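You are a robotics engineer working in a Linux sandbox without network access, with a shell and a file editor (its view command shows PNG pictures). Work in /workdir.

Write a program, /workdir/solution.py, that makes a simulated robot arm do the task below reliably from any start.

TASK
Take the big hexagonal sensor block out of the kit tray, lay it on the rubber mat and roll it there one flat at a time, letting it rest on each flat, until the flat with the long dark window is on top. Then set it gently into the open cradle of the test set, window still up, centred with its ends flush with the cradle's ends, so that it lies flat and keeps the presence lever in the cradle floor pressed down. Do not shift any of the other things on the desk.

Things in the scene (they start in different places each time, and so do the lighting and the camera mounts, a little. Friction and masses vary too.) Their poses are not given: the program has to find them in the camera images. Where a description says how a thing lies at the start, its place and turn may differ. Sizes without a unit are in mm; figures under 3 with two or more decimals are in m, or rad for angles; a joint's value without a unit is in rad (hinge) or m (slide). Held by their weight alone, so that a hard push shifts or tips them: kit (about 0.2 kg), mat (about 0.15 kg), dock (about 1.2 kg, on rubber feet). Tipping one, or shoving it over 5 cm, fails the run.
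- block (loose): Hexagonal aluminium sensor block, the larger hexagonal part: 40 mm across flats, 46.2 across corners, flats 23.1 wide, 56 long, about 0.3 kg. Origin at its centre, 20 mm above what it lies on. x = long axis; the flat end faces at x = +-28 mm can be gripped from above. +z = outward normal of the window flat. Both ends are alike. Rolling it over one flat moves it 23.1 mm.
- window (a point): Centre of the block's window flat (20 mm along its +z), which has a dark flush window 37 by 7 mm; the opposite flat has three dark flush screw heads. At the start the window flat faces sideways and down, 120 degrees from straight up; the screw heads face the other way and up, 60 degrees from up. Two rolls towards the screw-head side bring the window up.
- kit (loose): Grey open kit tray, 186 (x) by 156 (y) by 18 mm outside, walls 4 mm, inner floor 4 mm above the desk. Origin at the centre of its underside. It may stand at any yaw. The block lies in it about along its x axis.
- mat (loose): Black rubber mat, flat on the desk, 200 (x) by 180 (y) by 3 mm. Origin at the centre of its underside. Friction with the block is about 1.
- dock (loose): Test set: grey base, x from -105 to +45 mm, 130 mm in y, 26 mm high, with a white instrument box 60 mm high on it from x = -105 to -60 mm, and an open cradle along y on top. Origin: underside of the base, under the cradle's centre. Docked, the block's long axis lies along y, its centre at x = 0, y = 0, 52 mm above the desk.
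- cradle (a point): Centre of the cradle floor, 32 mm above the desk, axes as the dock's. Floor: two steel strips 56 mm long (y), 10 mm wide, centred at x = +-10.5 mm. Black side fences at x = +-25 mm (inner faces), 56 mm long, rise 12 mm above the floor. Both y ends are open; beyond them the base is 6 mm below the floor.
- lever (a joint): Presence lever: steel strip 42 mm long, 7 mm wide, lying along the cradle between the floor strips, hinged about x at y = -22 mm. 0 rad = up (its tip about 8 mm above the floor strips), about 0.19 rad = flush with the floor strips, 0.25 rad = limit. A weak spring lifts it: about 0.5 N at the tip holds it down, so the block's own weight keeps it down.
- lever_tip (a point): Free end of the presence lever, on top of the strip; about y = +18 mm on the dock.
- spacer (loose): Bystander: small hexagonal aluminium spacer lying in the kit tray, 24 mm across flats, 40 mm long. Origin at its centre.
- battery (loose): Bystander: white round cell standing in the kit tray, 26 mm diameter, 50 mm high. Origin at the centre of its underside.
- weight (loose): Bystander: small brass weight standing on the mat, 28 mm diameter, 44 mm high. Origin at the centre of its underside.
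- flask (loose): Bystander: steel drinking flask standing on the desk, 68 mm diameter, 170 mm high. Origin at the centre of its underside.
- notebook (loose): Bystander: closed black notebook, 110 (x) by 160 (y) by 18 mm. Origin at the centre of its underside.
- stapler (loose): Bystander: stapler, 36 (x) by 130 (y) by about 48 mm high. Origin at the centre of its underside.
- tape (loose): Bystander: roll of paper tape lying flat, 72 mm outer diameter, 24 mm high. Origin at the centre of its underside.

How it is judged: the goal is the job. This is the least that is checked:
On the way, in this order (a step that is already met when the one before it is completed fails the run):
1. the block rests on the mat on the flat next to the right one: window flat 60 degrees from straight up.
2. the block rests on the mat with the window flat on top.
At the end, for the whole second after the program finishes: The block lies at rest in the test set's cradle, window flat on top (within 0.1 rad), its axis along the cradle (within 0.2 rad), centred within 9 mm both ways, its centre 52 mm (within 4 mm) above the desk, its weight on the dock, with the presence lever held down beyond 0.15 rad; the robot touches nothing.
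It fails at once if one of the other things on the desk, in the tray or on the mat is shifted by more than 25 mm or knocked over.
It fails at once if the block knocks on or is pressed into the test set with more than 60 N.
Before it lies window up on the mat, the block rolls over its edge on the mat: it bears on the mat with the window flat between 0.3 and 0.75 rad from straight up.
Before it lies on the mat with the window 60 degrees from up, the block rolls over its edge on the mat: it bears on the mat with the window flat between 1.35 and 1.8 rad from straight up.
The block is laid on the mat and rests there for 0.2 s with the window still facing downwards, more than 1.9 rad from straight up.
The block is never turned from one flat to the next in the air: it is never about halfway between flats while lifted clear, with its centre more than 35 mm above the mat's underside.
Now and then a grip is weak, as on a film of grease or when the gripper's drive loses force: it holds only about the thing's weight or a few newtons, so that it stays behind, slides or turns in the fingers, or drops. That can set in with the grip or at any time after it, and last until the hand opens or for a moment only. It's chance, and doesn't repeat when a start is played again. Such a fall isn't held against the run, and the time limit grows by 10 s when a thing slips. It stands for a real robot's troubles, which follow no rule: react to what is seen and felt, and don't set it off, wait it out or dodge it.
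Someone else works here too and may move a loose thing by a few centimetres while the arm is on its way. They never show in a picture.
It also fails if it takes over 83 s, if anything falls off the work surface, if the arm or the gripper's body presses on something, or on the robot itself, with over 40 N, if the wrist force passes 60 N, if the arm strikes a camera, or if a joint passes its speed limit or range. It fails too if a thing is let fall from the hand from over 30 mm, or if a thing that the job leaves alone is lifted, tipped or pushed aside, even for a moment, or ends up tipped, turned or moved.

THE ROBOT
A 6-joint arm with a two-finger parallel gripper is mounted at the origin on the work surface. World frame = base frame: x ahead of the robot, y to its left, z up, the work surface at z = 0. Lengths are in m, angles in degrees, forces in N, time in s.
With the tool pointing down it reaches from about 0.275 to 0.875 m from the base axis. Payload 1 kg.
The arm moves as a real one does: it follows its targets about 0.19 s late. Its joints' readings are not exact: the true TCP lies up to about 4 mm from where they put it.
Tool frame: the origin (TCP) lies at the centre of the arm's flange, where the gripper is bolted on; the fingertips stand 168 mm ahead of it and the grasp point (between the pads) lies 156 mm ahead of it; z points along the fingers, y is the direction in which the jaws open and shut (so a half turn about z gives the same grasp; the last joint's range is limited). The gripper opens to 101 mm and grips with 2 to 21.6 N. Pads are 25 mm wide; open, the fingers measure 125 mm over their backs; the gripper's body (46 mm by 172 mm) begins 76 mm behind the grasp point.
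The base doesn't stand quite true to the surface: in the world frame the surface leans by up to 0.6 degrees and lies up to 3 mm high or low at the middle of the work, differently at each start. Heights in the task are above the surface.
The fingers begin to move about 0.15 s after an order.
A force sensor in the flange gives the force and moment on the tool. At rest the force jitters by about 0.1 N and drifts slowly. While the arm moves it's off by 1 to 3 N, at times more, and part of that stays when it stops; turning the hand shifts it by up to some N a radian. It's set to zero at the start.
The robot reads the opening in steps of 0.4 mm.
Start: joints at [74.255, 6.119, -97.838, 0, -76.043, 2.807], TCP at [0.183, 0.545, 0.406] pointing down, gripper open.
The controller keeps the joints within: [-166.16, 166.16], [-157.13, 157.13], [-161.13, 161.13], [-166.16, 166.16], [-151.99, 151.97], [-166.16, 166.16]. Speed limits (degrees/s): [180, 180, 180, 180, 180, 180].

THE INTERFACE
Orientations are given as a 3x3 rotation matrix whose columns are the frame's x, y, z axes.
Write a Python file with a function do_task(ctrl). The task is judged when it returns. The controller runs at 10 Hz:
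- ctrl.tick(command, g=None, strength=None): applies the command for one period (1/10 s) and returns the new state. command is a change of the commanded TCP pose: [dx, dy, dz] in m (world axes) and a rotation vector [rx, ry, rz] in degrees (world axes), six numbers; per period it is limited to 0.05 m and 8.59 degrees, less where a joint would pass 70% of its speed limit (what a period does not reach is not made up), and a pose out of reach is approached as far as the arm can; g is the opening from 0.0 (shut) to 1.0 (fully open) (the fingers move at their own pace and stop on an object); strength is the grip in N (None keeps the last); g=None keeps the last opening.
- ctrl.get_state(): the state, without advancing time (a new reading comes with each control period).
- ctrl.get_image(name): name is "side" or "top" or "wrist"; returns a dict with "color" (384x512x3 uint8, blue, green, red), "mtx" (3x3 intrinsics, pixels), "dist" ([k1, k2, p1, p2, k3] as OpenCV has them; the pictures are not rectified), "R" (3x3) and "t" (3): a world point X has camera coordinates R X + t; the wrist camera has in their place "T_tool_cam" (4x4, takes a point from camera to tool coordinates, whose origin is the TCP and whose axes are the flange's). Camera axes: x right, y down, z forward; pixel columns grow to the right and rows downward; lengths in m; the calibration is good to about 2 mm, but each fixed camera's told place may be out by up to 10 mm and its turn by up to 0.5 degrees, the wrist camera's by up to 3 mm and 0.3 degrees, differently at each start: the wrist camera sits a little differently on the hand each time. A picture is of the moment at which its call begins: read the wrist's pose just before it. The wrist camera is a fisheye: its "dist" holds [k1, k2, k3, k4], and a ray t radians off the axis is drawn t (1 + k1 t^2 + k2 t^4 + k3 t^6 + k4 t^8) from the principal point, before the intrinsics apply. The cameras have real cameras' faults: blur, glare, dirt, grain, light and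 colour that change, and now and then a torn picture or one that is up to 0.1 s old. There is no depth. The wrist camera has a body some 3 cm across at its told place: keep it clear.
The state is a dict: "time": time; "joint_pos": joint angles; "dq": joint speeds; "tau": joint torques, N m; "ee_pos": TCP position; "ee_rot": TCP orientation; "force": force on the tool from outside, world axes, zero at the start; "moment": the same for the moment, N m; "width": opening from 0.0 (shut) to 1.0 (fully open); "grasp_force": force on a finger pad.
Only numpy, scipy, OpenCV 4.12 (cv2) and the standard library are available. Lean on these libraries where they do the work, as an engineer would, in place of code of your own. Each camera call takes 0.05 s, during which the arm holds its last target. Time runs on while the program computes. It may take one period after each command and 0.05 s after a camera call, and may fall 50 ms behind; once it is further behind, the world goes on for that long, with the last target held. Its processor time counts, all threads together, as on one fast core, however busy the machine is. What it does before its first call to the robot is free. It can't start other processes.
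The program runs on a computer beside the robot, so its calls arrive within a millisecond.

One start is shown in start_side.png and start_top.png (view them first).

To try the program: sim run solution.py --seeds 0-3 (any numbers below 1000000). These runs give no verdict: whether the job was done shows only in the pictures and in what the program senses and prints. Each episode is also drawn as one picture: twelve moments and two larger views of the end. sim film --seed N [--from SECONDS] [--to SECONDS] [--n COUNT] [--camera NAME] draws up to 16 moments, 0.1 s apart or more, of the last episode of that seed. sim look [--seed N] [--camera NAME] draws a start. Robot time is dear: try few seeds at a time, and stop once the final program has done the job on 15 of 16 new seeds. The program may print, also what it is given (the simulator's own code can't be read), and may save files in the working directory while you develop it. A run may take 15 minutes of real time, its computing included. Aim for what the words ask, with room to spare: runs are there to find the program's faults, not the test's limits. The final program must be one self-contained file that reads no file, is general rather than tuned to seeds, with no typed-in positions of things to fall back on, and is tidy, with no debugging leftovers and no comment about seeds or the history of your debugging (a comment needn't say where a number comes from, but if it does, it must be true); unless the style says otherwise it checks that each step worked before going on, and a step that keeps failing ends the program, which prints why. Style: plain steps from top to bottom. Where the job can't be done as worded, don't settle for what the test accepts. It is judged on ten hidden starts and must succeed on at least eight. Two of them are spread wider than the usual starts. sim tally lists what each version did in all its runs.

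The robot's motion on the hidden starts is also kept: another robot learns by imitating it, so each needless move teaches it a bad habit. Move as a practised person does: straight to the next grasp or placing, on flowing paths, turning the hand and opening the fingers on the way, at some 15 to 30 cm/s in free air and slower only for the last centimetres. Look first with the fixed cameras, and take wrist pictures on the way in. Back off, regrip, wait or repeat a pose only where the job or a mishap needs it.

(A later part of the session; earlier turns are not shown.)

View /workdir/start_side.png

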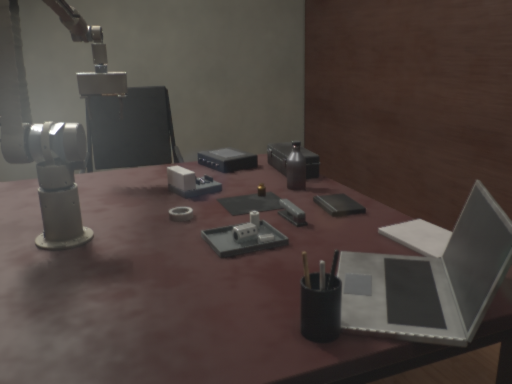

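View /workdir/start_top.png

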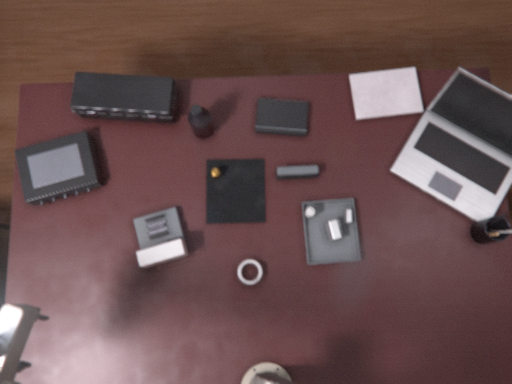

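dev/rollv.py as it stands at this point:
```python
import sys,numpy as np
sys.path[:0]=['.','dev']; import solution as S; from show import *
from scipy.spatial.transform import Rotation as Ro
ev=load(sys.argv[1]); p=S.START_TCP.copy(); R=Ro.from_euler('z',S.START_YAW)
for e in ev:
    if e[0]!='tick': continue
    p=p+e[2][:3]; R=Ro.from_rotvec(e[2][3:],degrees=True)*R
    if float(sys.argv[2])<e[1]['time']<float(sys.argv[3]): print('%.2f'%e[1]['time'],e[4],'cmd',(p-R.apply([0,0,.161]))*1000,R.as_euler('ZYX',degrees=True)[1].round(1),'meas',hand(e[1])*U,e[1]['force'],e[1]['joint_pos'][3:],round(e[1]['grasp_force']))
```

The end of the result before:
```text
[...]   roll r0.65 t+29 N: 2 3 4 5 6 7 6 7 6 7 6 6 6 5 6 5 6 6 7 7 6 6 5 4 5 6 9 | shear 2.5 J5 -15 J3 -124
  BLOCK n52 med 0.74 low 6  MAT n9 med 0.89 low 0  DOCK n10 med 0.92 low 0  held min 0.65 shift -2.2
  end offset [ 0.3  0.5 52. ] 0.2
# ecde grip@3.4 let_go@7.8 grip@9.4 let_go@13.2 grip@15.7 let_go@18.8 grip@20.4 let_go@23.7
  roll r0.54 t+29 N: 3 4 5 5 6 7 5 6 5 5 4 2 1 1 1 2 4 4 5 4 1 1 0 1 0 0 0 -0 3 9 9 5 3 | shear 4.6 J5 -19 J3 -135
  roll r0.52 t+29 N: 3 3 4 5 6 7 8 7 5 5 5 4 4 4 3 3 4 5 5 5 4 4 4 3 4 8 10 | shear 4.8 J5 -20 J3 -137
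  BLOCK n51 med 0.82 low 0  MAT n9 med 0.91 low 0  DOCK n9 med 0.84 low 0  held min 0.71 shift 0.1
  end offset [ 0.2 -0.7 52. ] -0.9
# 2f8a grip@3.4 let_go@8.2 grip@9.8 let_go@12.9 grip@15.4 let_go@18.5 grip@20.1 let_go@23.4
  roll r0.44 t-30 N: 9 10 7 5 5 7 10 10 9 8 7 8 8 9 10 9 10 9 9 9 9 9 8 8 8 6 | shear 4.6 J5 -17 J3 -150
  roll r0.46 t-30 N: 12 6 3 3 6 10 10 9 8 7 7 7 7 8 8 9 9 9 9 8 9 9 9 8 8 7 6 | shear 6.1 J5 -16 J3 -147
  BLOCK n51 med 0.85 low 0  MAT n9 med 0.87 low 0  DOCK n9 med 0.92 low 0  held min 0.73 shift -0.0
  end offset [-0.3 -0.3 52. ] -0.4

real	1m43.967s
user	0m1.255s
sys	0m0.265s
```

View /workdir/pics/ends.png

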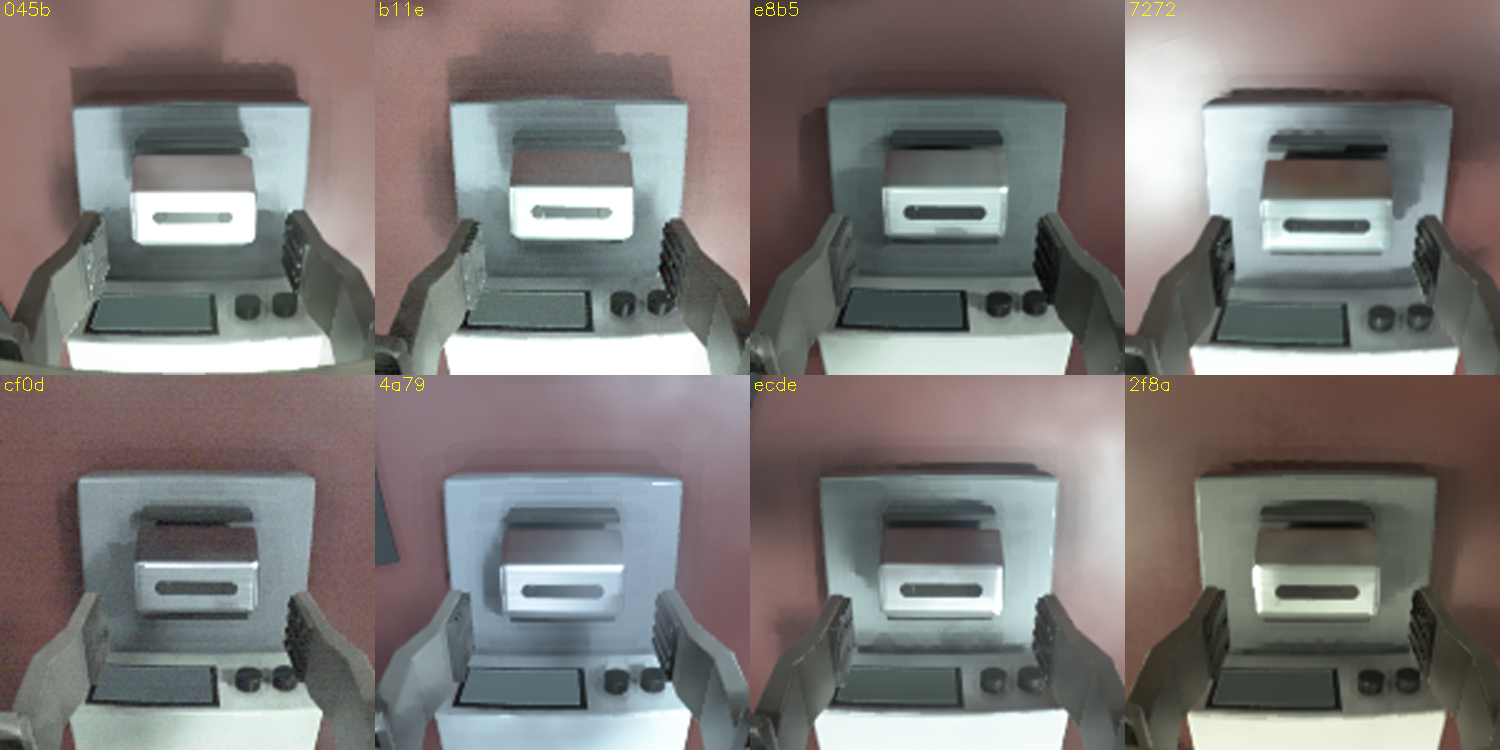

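```bash
cd /workdir; python3 dev/rollv.py ecde 8.3 15.8;  python3 dev/show.py b11e 15.5 23.7 s| cut -c1-100
```

View /workdir/pics/a.png

```text
8.46 reach cmd [538.8 -39.3  30.1] 3.2 meas [538.5 -39.1  25.7  10.6   0.2] [-3.2  1.3 -1.3] [ -0.  -51.9 -11.8] 0
8.61 reach cmd [538.9 -39.3  30.7] 8.1 meas [538.3 -39.6  28.8  10.6   2.3] [-2.6  1.4  0.5] [ -0.5 -54.6 -11.3] 0
8.76 reach cmd [538.9 -39.3  30.6] 13.0 meas [539.3 -39.6  30.3  10.6   6.3] [-2.1  0.3  0.1] [ -1.4 -59.2 -10.4] 0
8.91 reach cmd [539.  -39.3  29.7] 17.8 meas [539.6 -39.5  30.   10.6  10.9] [-2.2  0.3 -0. ] [ -2.2 -64.2  -9.6] 0
9.06 reach cmd [539.1 -39.2  28.6] 22.7 meas [539.9 -39.4  28.8  10.6  15.8] [-1.4  1.6 -0.7] [ -2.9 -69.3  -8.9] 0
9.21 reach cmd [539.  -39.2  27.9] 27.6 meas [540.1 -39.4  27.3  10.7  20.6] [-2.2  0.9  0.6] [ -3.6 -74.3  -8.4] 0
9.36 reach cmd [538.3 -39.3  27.8] 29.7 meas [540.4 -39.3  25.6  10.8  25.3] [-2.   0.7  1.1] [ -4.2 -79.1  -8. ] 0
9.51 grip cmd [538.3 -39.3  27.8] 29.7 meas [539.4 -39.4  24.7  10.9  28.4] [-2.3  0.8  1. ] [ -4.6 -82.1  -7.9] 0
9.61 grip cmd [538.3 -39.3  27.8] 29.7 meas [538.3 -39.4  25.6  10.9  29.3] [-2.9  0.6  0.7] [ -4.7 -83.1  -7.8] 0
9.71 grip cmd [538.3 -39.3  27.8] 29.7 meas [538.6 -39.4  27.2  10.9  29.5] [-3.4  1.2  1.2] [ -4.7 -83.5  -7.8] 0
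9.81 grip cmd [538.3 -39.3  27.8] 29.7 meas [538.7 -39.4  27.9  10.9  29.6] [-3.2  0.4  1.3] [ -4.7 -83.6  -7.8] 20
9.96 roll cmd [538.6 -39.4  26.7] 29.5 meas [538.7 -39.4  27.9  10.9  29.6] [-3.   0.6  0.7] [ -4.8 -83.6  -7.8] 20
10.06 roll cmd [538.4 -39.4  26.3] 28.8 meas [538.7 -39.4  27.9  10.9  29.6] [-2.9  0.6  1.9] [ -4.8 -83.6  -7.8] 20
10.16 roll cmd [538.  -39.5  26.2] 27.5 meas [538.6 -39.4  27.9  11.   29.2] [-2.8  0.9  2.7] [ -4.8 -83.2  -7.8] 20
10.26 roll cmd [537.4 -39.7  26.4] 25.8 meas [538.4 -39.4  28.   11.   28.4] [-3.7  0.3  3.1] [ -4.7 -82.3  -7.9] 20
10.36 roll cmd [536.5 -39.8  26.6] 23.7 meas [537.9 -39.5  28.1  11.   27. ] [-3.6  0.7  4.2] [ -4.5 -80.9  -8. ] 20
10.46 roll cmd [535.6 -40.   27. ] 21.1 meas [537.2 -39.6  28.3  11.   25.2] [-3.1  1.   4.6] [ -4.3 -79.   -8.2] 20
10.56 roll cmd [534.4 -40.2  27.4] 18.2 meas [536.3 -39.8  28.6  11.   23. ] [-4.   0.4  3.4] [ -4.1 -76.7  -8.4] 20
10.66 roll cmd [533.1 -40.5  27.6] 15.0 meas [535.3 -40.   28.8  11.   20.4] [-3.   0.5  3.5] [ -3.7 -73.9  -8.6] 20
10.76 roll cmd [531.7 -40.8  27.8] 11.5 meas [534.1 -40.2  29.   11.   17.4] [-2.5  0.2  2.6] [ -3.4 -70.7  -9. ] 20
10.86 roll cmd [530.2 -41.1  27.8] 7.7 meas [532.8 -40.5  29.2  11.   14.1] [-3.4  0.9  2.6] [ -2.9 -67.2  -9.5] 20
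10.96 roll cmd [528.6 -41.4  27.8] 3.9 meas [531.4 -40.8  29.4  11.1  10.6] [-3.2  0.5  2.2] [ -2.3 -63.4 -10. ] 20
11.06 roll cmd [527.  -41.7  27.6] -0.0 meas [529.9 -41.   29.4  11.1   6.9] [-2.5 -0.5 -0.1] [ -1.6 -59.4 -10.8] 20
11.16 roll cmd [525.9 -42.   26.9] -2.7 meas [528.3 -41.3  29.3  11.1   3.1] [-2.   0.  -0.7] [ -0.8 -55.2 -11.7] 20
11.26 roll cmd [525.  -42.2  26.3] -4.8 meas [526.9 -41.5  29.2  11.1  -0.3] [-2.   0.6 -0.6] [  0.1 -51.5 -12.6] 20
11.36 roll cmd [524.2 -42.4  25.6] -6.9 meas [525.9 -41.7  29.   11.1  -2.9] [-1.8  0.9 -1.5] [  0.9 -48.5 -13.4] 20
11.46 roll cmd [523.4 -42.5  24.8] -8.8 meas [525.  -41.9  28.8  11.1  -5.2] [-2.1  0.7 -0.3] [  1.6 -45.9 -14.3] 20
11.56 roll cmd [522.5 -42.7  24.1] -11.2 meas [524.2 -42.   28.5  11.1  -7.3] [-2.6  0.   1.6] [  2.5 -43.6 -15.2] 20
11.66 roll cmd [521.  -43.   23.7] -14.7 meas [523.4 -42.2  28.2  11.1  -9.5] [-3.4  0.1  2.3] [  3.5 -41.1 -16.4] 20
11.76 roll cmd [519.6 -43.3  23.5] -18.0 meas [522.4 -42.3  27.8  11.2 -12.3] [-3.  -0.3  3.1] [  5.  -37.9 -18.1] 20
11.86 roll cmd [518.4 -43.6  23.2] -21.0 meas [521.2 -42.5  27.4  11.2 -15.5] [-2.8 -0.9  1.7] [  7.2 -34.4 -20.5] 20
11.96 roll cmd [517.3 -43.9  22.8] -23.7 meas [520.  -42.7  26.8  11.2 -18.7] [-1.9 -0.5 -0.9] [  9.9 -30.9 -23.4] 20
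12.06 roll cmd [516.9 -44.   22.6] -24.9 meas [518.8 -42.7  26.3  11.1 -21.6] [-1.4  0.9 -0.9] [ 13.  -27.7 -26.7] 20
12.16 roll cmd [516.5 -44.1  22.4] -25.9 meas [517.6 -42.6  25.9  11.1 -23.6] [-0.7  1.4 -1.9] [ 15.6 -25.6 -29.5] 20
12.26 roll cmd [516.3 -44.2  22.2] -26.9 meas [516.9 -42.7  25.6  11.1 -25. ] [-0.6  1.8 -1.4] [ 17.8 -24.1 -31.8] 20
12.36 roll cmd [516.  -44.2  22.1] -27.7 meas [516.4 -42.7  25.4  11.1 -26.1] [-1.1  1.1 -1.9] [ 19.8 -23.  -34. ] 20
12.46 roll cmd [515.8 -44.2  22. ] -28.5 meas [516.1 -42.7  25.2  11.1 -27.1] [-1.   0.9 -1.6] [ 21.7 -22.1 -36. ] 20
12.56 roll cmd [515.7 -44.3  21.9] -29.1 meas [515.8 -42.7  25.   11.1 -27.9] [-0.6  1.6 -1.9] [ 23.5 -21.3 -37.9] 20
12.66 roll cmd [515.6 -44.3  21.9] -29.6 meas [515.5 -42.8  24.8  11.1 -28.6] [-0.9  1.1 -2.4] [ 25.2 -20.7 -39.7] 20
12.76 roll cmd [515.5 -44.3  21.8] -29.9 meas [515.4 -42.8  24.7  11.1 -29.2] [-3.3  1.   1.4] [ 26.6 -20.2 -41.3] 20
12.86 roll cmd [515.4 -44.3  22. ] -30.3 meas [515.3 -42.8  24.6  11.1 -29.6] [-7.2  1.7  6.8] [ 27.9 -19.9 -42.6] 20
12.96 roll cmd [515.2 -44.3  22.9] -30.3 meas [515.2 -42.8  24.5  11.1 -30. ] [-7.3  2.3  7.3] [ 28.9 -19.6 -43.7] 20
13.06 roll cmd [515.  -44.2  23.5] -30.3 meas [515.1 -42.8  24.5  11.1 -30.2] [-4.2  2.6  3.2] [ 29.4 -19.4 -44.2] 20
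13.16 roll cmd [515.  -44.2  23.4] -30.3 meas [515.  -42.8  24.5  11.  -30.3] [-2.7  2.9  0.7] [ 29.5 -19.3 -44.3] 20
13.26 let_go cmd [515.  -42.8  24.5] -30.3 meas [515.  -42.8  24.5  11.  -30.3] [-2.2  3.5  1.5] [ 29.5 -19.2 -44.3] 20
13.36 let_go cmd [515.  -42.8  24.5] -30.3 meas [515.3 -44.2  24.4  11.  -30.4] [-1.4  1.  -1.1] [ 29.2 -19.  -44. ] 0
13.46 let_go cmd [515.  -42.8  24.5] -30.3 meas [514.9 -43.8  24.4  11.  -30.3] [-1.1  2.  -0.7] [ 29.1 -19.  -43.8] 0
13.61  cmd [515.  -42.8  24.5] -30.3 meas [514.9 -43.5  24.5  10.9 -30.3] [-1.2  1.  -0.4] [ 29.  -19.1 -43.7] 0
13.81 reach cmd [514.8 -42.8  30. ] -27.1 meas [514.3 -43.1  24.3  10.9 -30.1] [-1.2  0.7 -1.3] [ 28.5 -19.2 -43.1] 0
13.96 reach cmd [514.9 -43.   30.7] -22.2 meas [512.5 -42.   26.6  10.9 -27.8] [-1.5  0.3 -1.4] [ 23.  -21.6 -37.2] 0
14.11 reach cmd [514.9 -43.2  30.8] -17.3 meas [514.  -41.7  29.7  10.9 -23.9] [-1.7  0.4 -0.7] [ 16.  -25.8 -29.6] 0
14.26 reach cmd [514.9 -43.3  30.8] -12.5 meas [514.  -41.9  29.8  10.9 -19.2] [-2.1  0.6 -0.9] [ 10.4 -30.7 -23.7] 0
14.41 reach cmd [515.  -43.3  30.8] -7.6 meas [514.2 -42.3  29.7  10.7 -14.4] [-2.7  0.8 -0.7] [  6.4 -35.9 -19.2] 0
14.56 reach cmd [515.2 -43.3  30.8] -2.7 meas [514.4 -42.6  29.5  10.7  -9.5] [-1.8  0.5 -1. ] [  3.6 -41.2 -16.2] 0
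14.71 reach cmd [515.4 -43.3  30.8] 2.2 meas [514.7 -42.8  29.1  10.6  -4.7] [-2.2  0.6 -0.2] [  1.6 -46.4 -14. ] 0
14.86 reach cmd [515.4 -43.3  30.8] 7.0 meas [515.  -42.9  28.8  10.6   0.2] [-2.2  0.5  0.2] [  0.1 -51.6 -12.4] 0
15.01 reach cmd [515.5 -43.4  30.8] 11.9 meas [515.3 -42.9  28.3  10.7   5. ] [-1.9  1.  -0.5] [ -1.1 -56.8 -11.2] 0
15.16 reach cmd [515.5 -43.5  29.9] 16.8 meas [515.6 -42.9  27.8  10.8   9.9] [-3.1  0.1  0.5] [ -2.1 -61.9 -10.2] 0
15.31 reach cmd [515.4 -43.5  28.9] 21.6 meas [515.9 -42.9  26.6  10.7  14.7] [-1.3  0.8 -0.3] [ -2.9 -66.9  -9.4] 0
15.46 reach cmd [515.2 -43.5  27.9] 26.5 meas [516.  -42.9  25.1  10.6  19.5] [-2.8  0.6 -0. ] [ -3.5 -71.8  -8.7] 0
15.61 reach cmd [515.7 -43.6  27.8] 29.6 meas [516.1 -42.9  23.3  10.7  24.3] [-2.3  1.3  0.9] [ -4.1 -76.5  -8.2] 0
15.76 grip cmd [515.7 -43.6  27.8] 29.6 meas [516.3 -42.9  22.1  10.8  27.9] [-2.4  0.8  1. ] [ -4.6 -80.1  -7.9] 0
       15.6 BLOCK [ 562.  -123.2   18.6   65.6    0. ] m 0.88 True [-8. -8. -8. -8. -8.  0.]
       15.75 BLOCK [ 562.2 -122.7   18.6   66.5    0. ] m 0.87 True [-8. -8. -8. -8. -8.  0.]
       15.9 BLOCK [ 562.  -122.7   18.6   65.5    0. ] m 0.84 True [-8. -8. -8. -8. -8.  0.]
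       16.05 BLOCK [ 562.6 -122.4   18.6   65.6    0. ] m 0.68 True [-8. -8. -8. -8. -8.  0.]
       16.2 BLOCK [ 562.5 -124.2   18.6   66.1    0. ] m 0.80 True [-8. -8. -8. -8. -8.  0.]
== (16.2, 'roll')
== (16.2, 'grip')
== (19.25, 'let_go')
       19.6 BLOCK [ 568.5 -103.9   18.6   66.2   -0. ] m 0.50 False [0. 0. 0. 0. 0. 0.]
       19.75 BLOCK [ 569.8 -104.2   18.6   65.1    0. ] m 0.49 False [ 0.  -1.8 -1.5 -1.5 -1.8 -1.5]
       19.9 BLOCK [ 569.7 -102.4   18.6   63.2   -0. ] m 0.45 False [ 0.  -1.8 -1.5 -1.5 -1.8 -1.5]
       20.05 BLOCK [ 569.2 -102.3   18.6   63.8   -0. ] m 0.48 False [ 0.  -1.8 -1.5 -1.5 -1.8 -1.5]
       20.2 BLOCK [ 570.2 -101.9   18.6   62.2    0. ] m 0.48 False [ 0.  -1.8 -1.5 -1.5 -1.8 -1.5]
== (20.3, 'recover')
== (20.3, 'find_block')
       22.47 BLOCK [ 570.9 -103.    18.6   66.     0. ] m 0.87 False [ 0.  -1.8 -1.5 -1.5 -1.8 -1.5]
       22.62 BLOCK [ 570.9 -103.1   18.6   66.2    0. ] m 0.87 True [ 0.  -3.6 -3.  -3.  -3.6 -3. ]
== (22.62, 'reach')
       22.67 BLOCK [ 570.9 -103.1   18.6   66.     0. ] m 0.88 True [ 0.  -5.4 -4.5 -4.5 -5.4 -4.5]
       22.82 BLOCK [ 571.1 -102.4   18.6   66.     0. ] m 0.87 True [ 0.  -7.2 -6.  -6.  -7.2 -6. ]
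       22.97 BLOCK [ 570.6 -103.1   18.6   65.8    0. ] m 0.87 True [ 0.  -8.  -7.5 -7.5 -8.  -7.5]
       23.12 BLOCK [ 571.  -101.9   18.6   65.7    0. ] m 0.86 True [ 0. -8. -8. -8. -8. -8.]
       23.27 BLOCK [ 570.9 -102.6   18.6   66.3    0. ] m 0.86 True [ 0. -8. -8. -8. -8. -8.]
       23.42 BLOCK [ 570.9 -102.2   18.6   66.1    0. ] m 0.85 True [ 0. -8. -8. -8. -8. -8.]
       23.57 BLOCK [ 571.1 -101.6   18.6   65.8    0. ] m 0.86 True [ 0. -8. -8. -8. -8. -8.]
```

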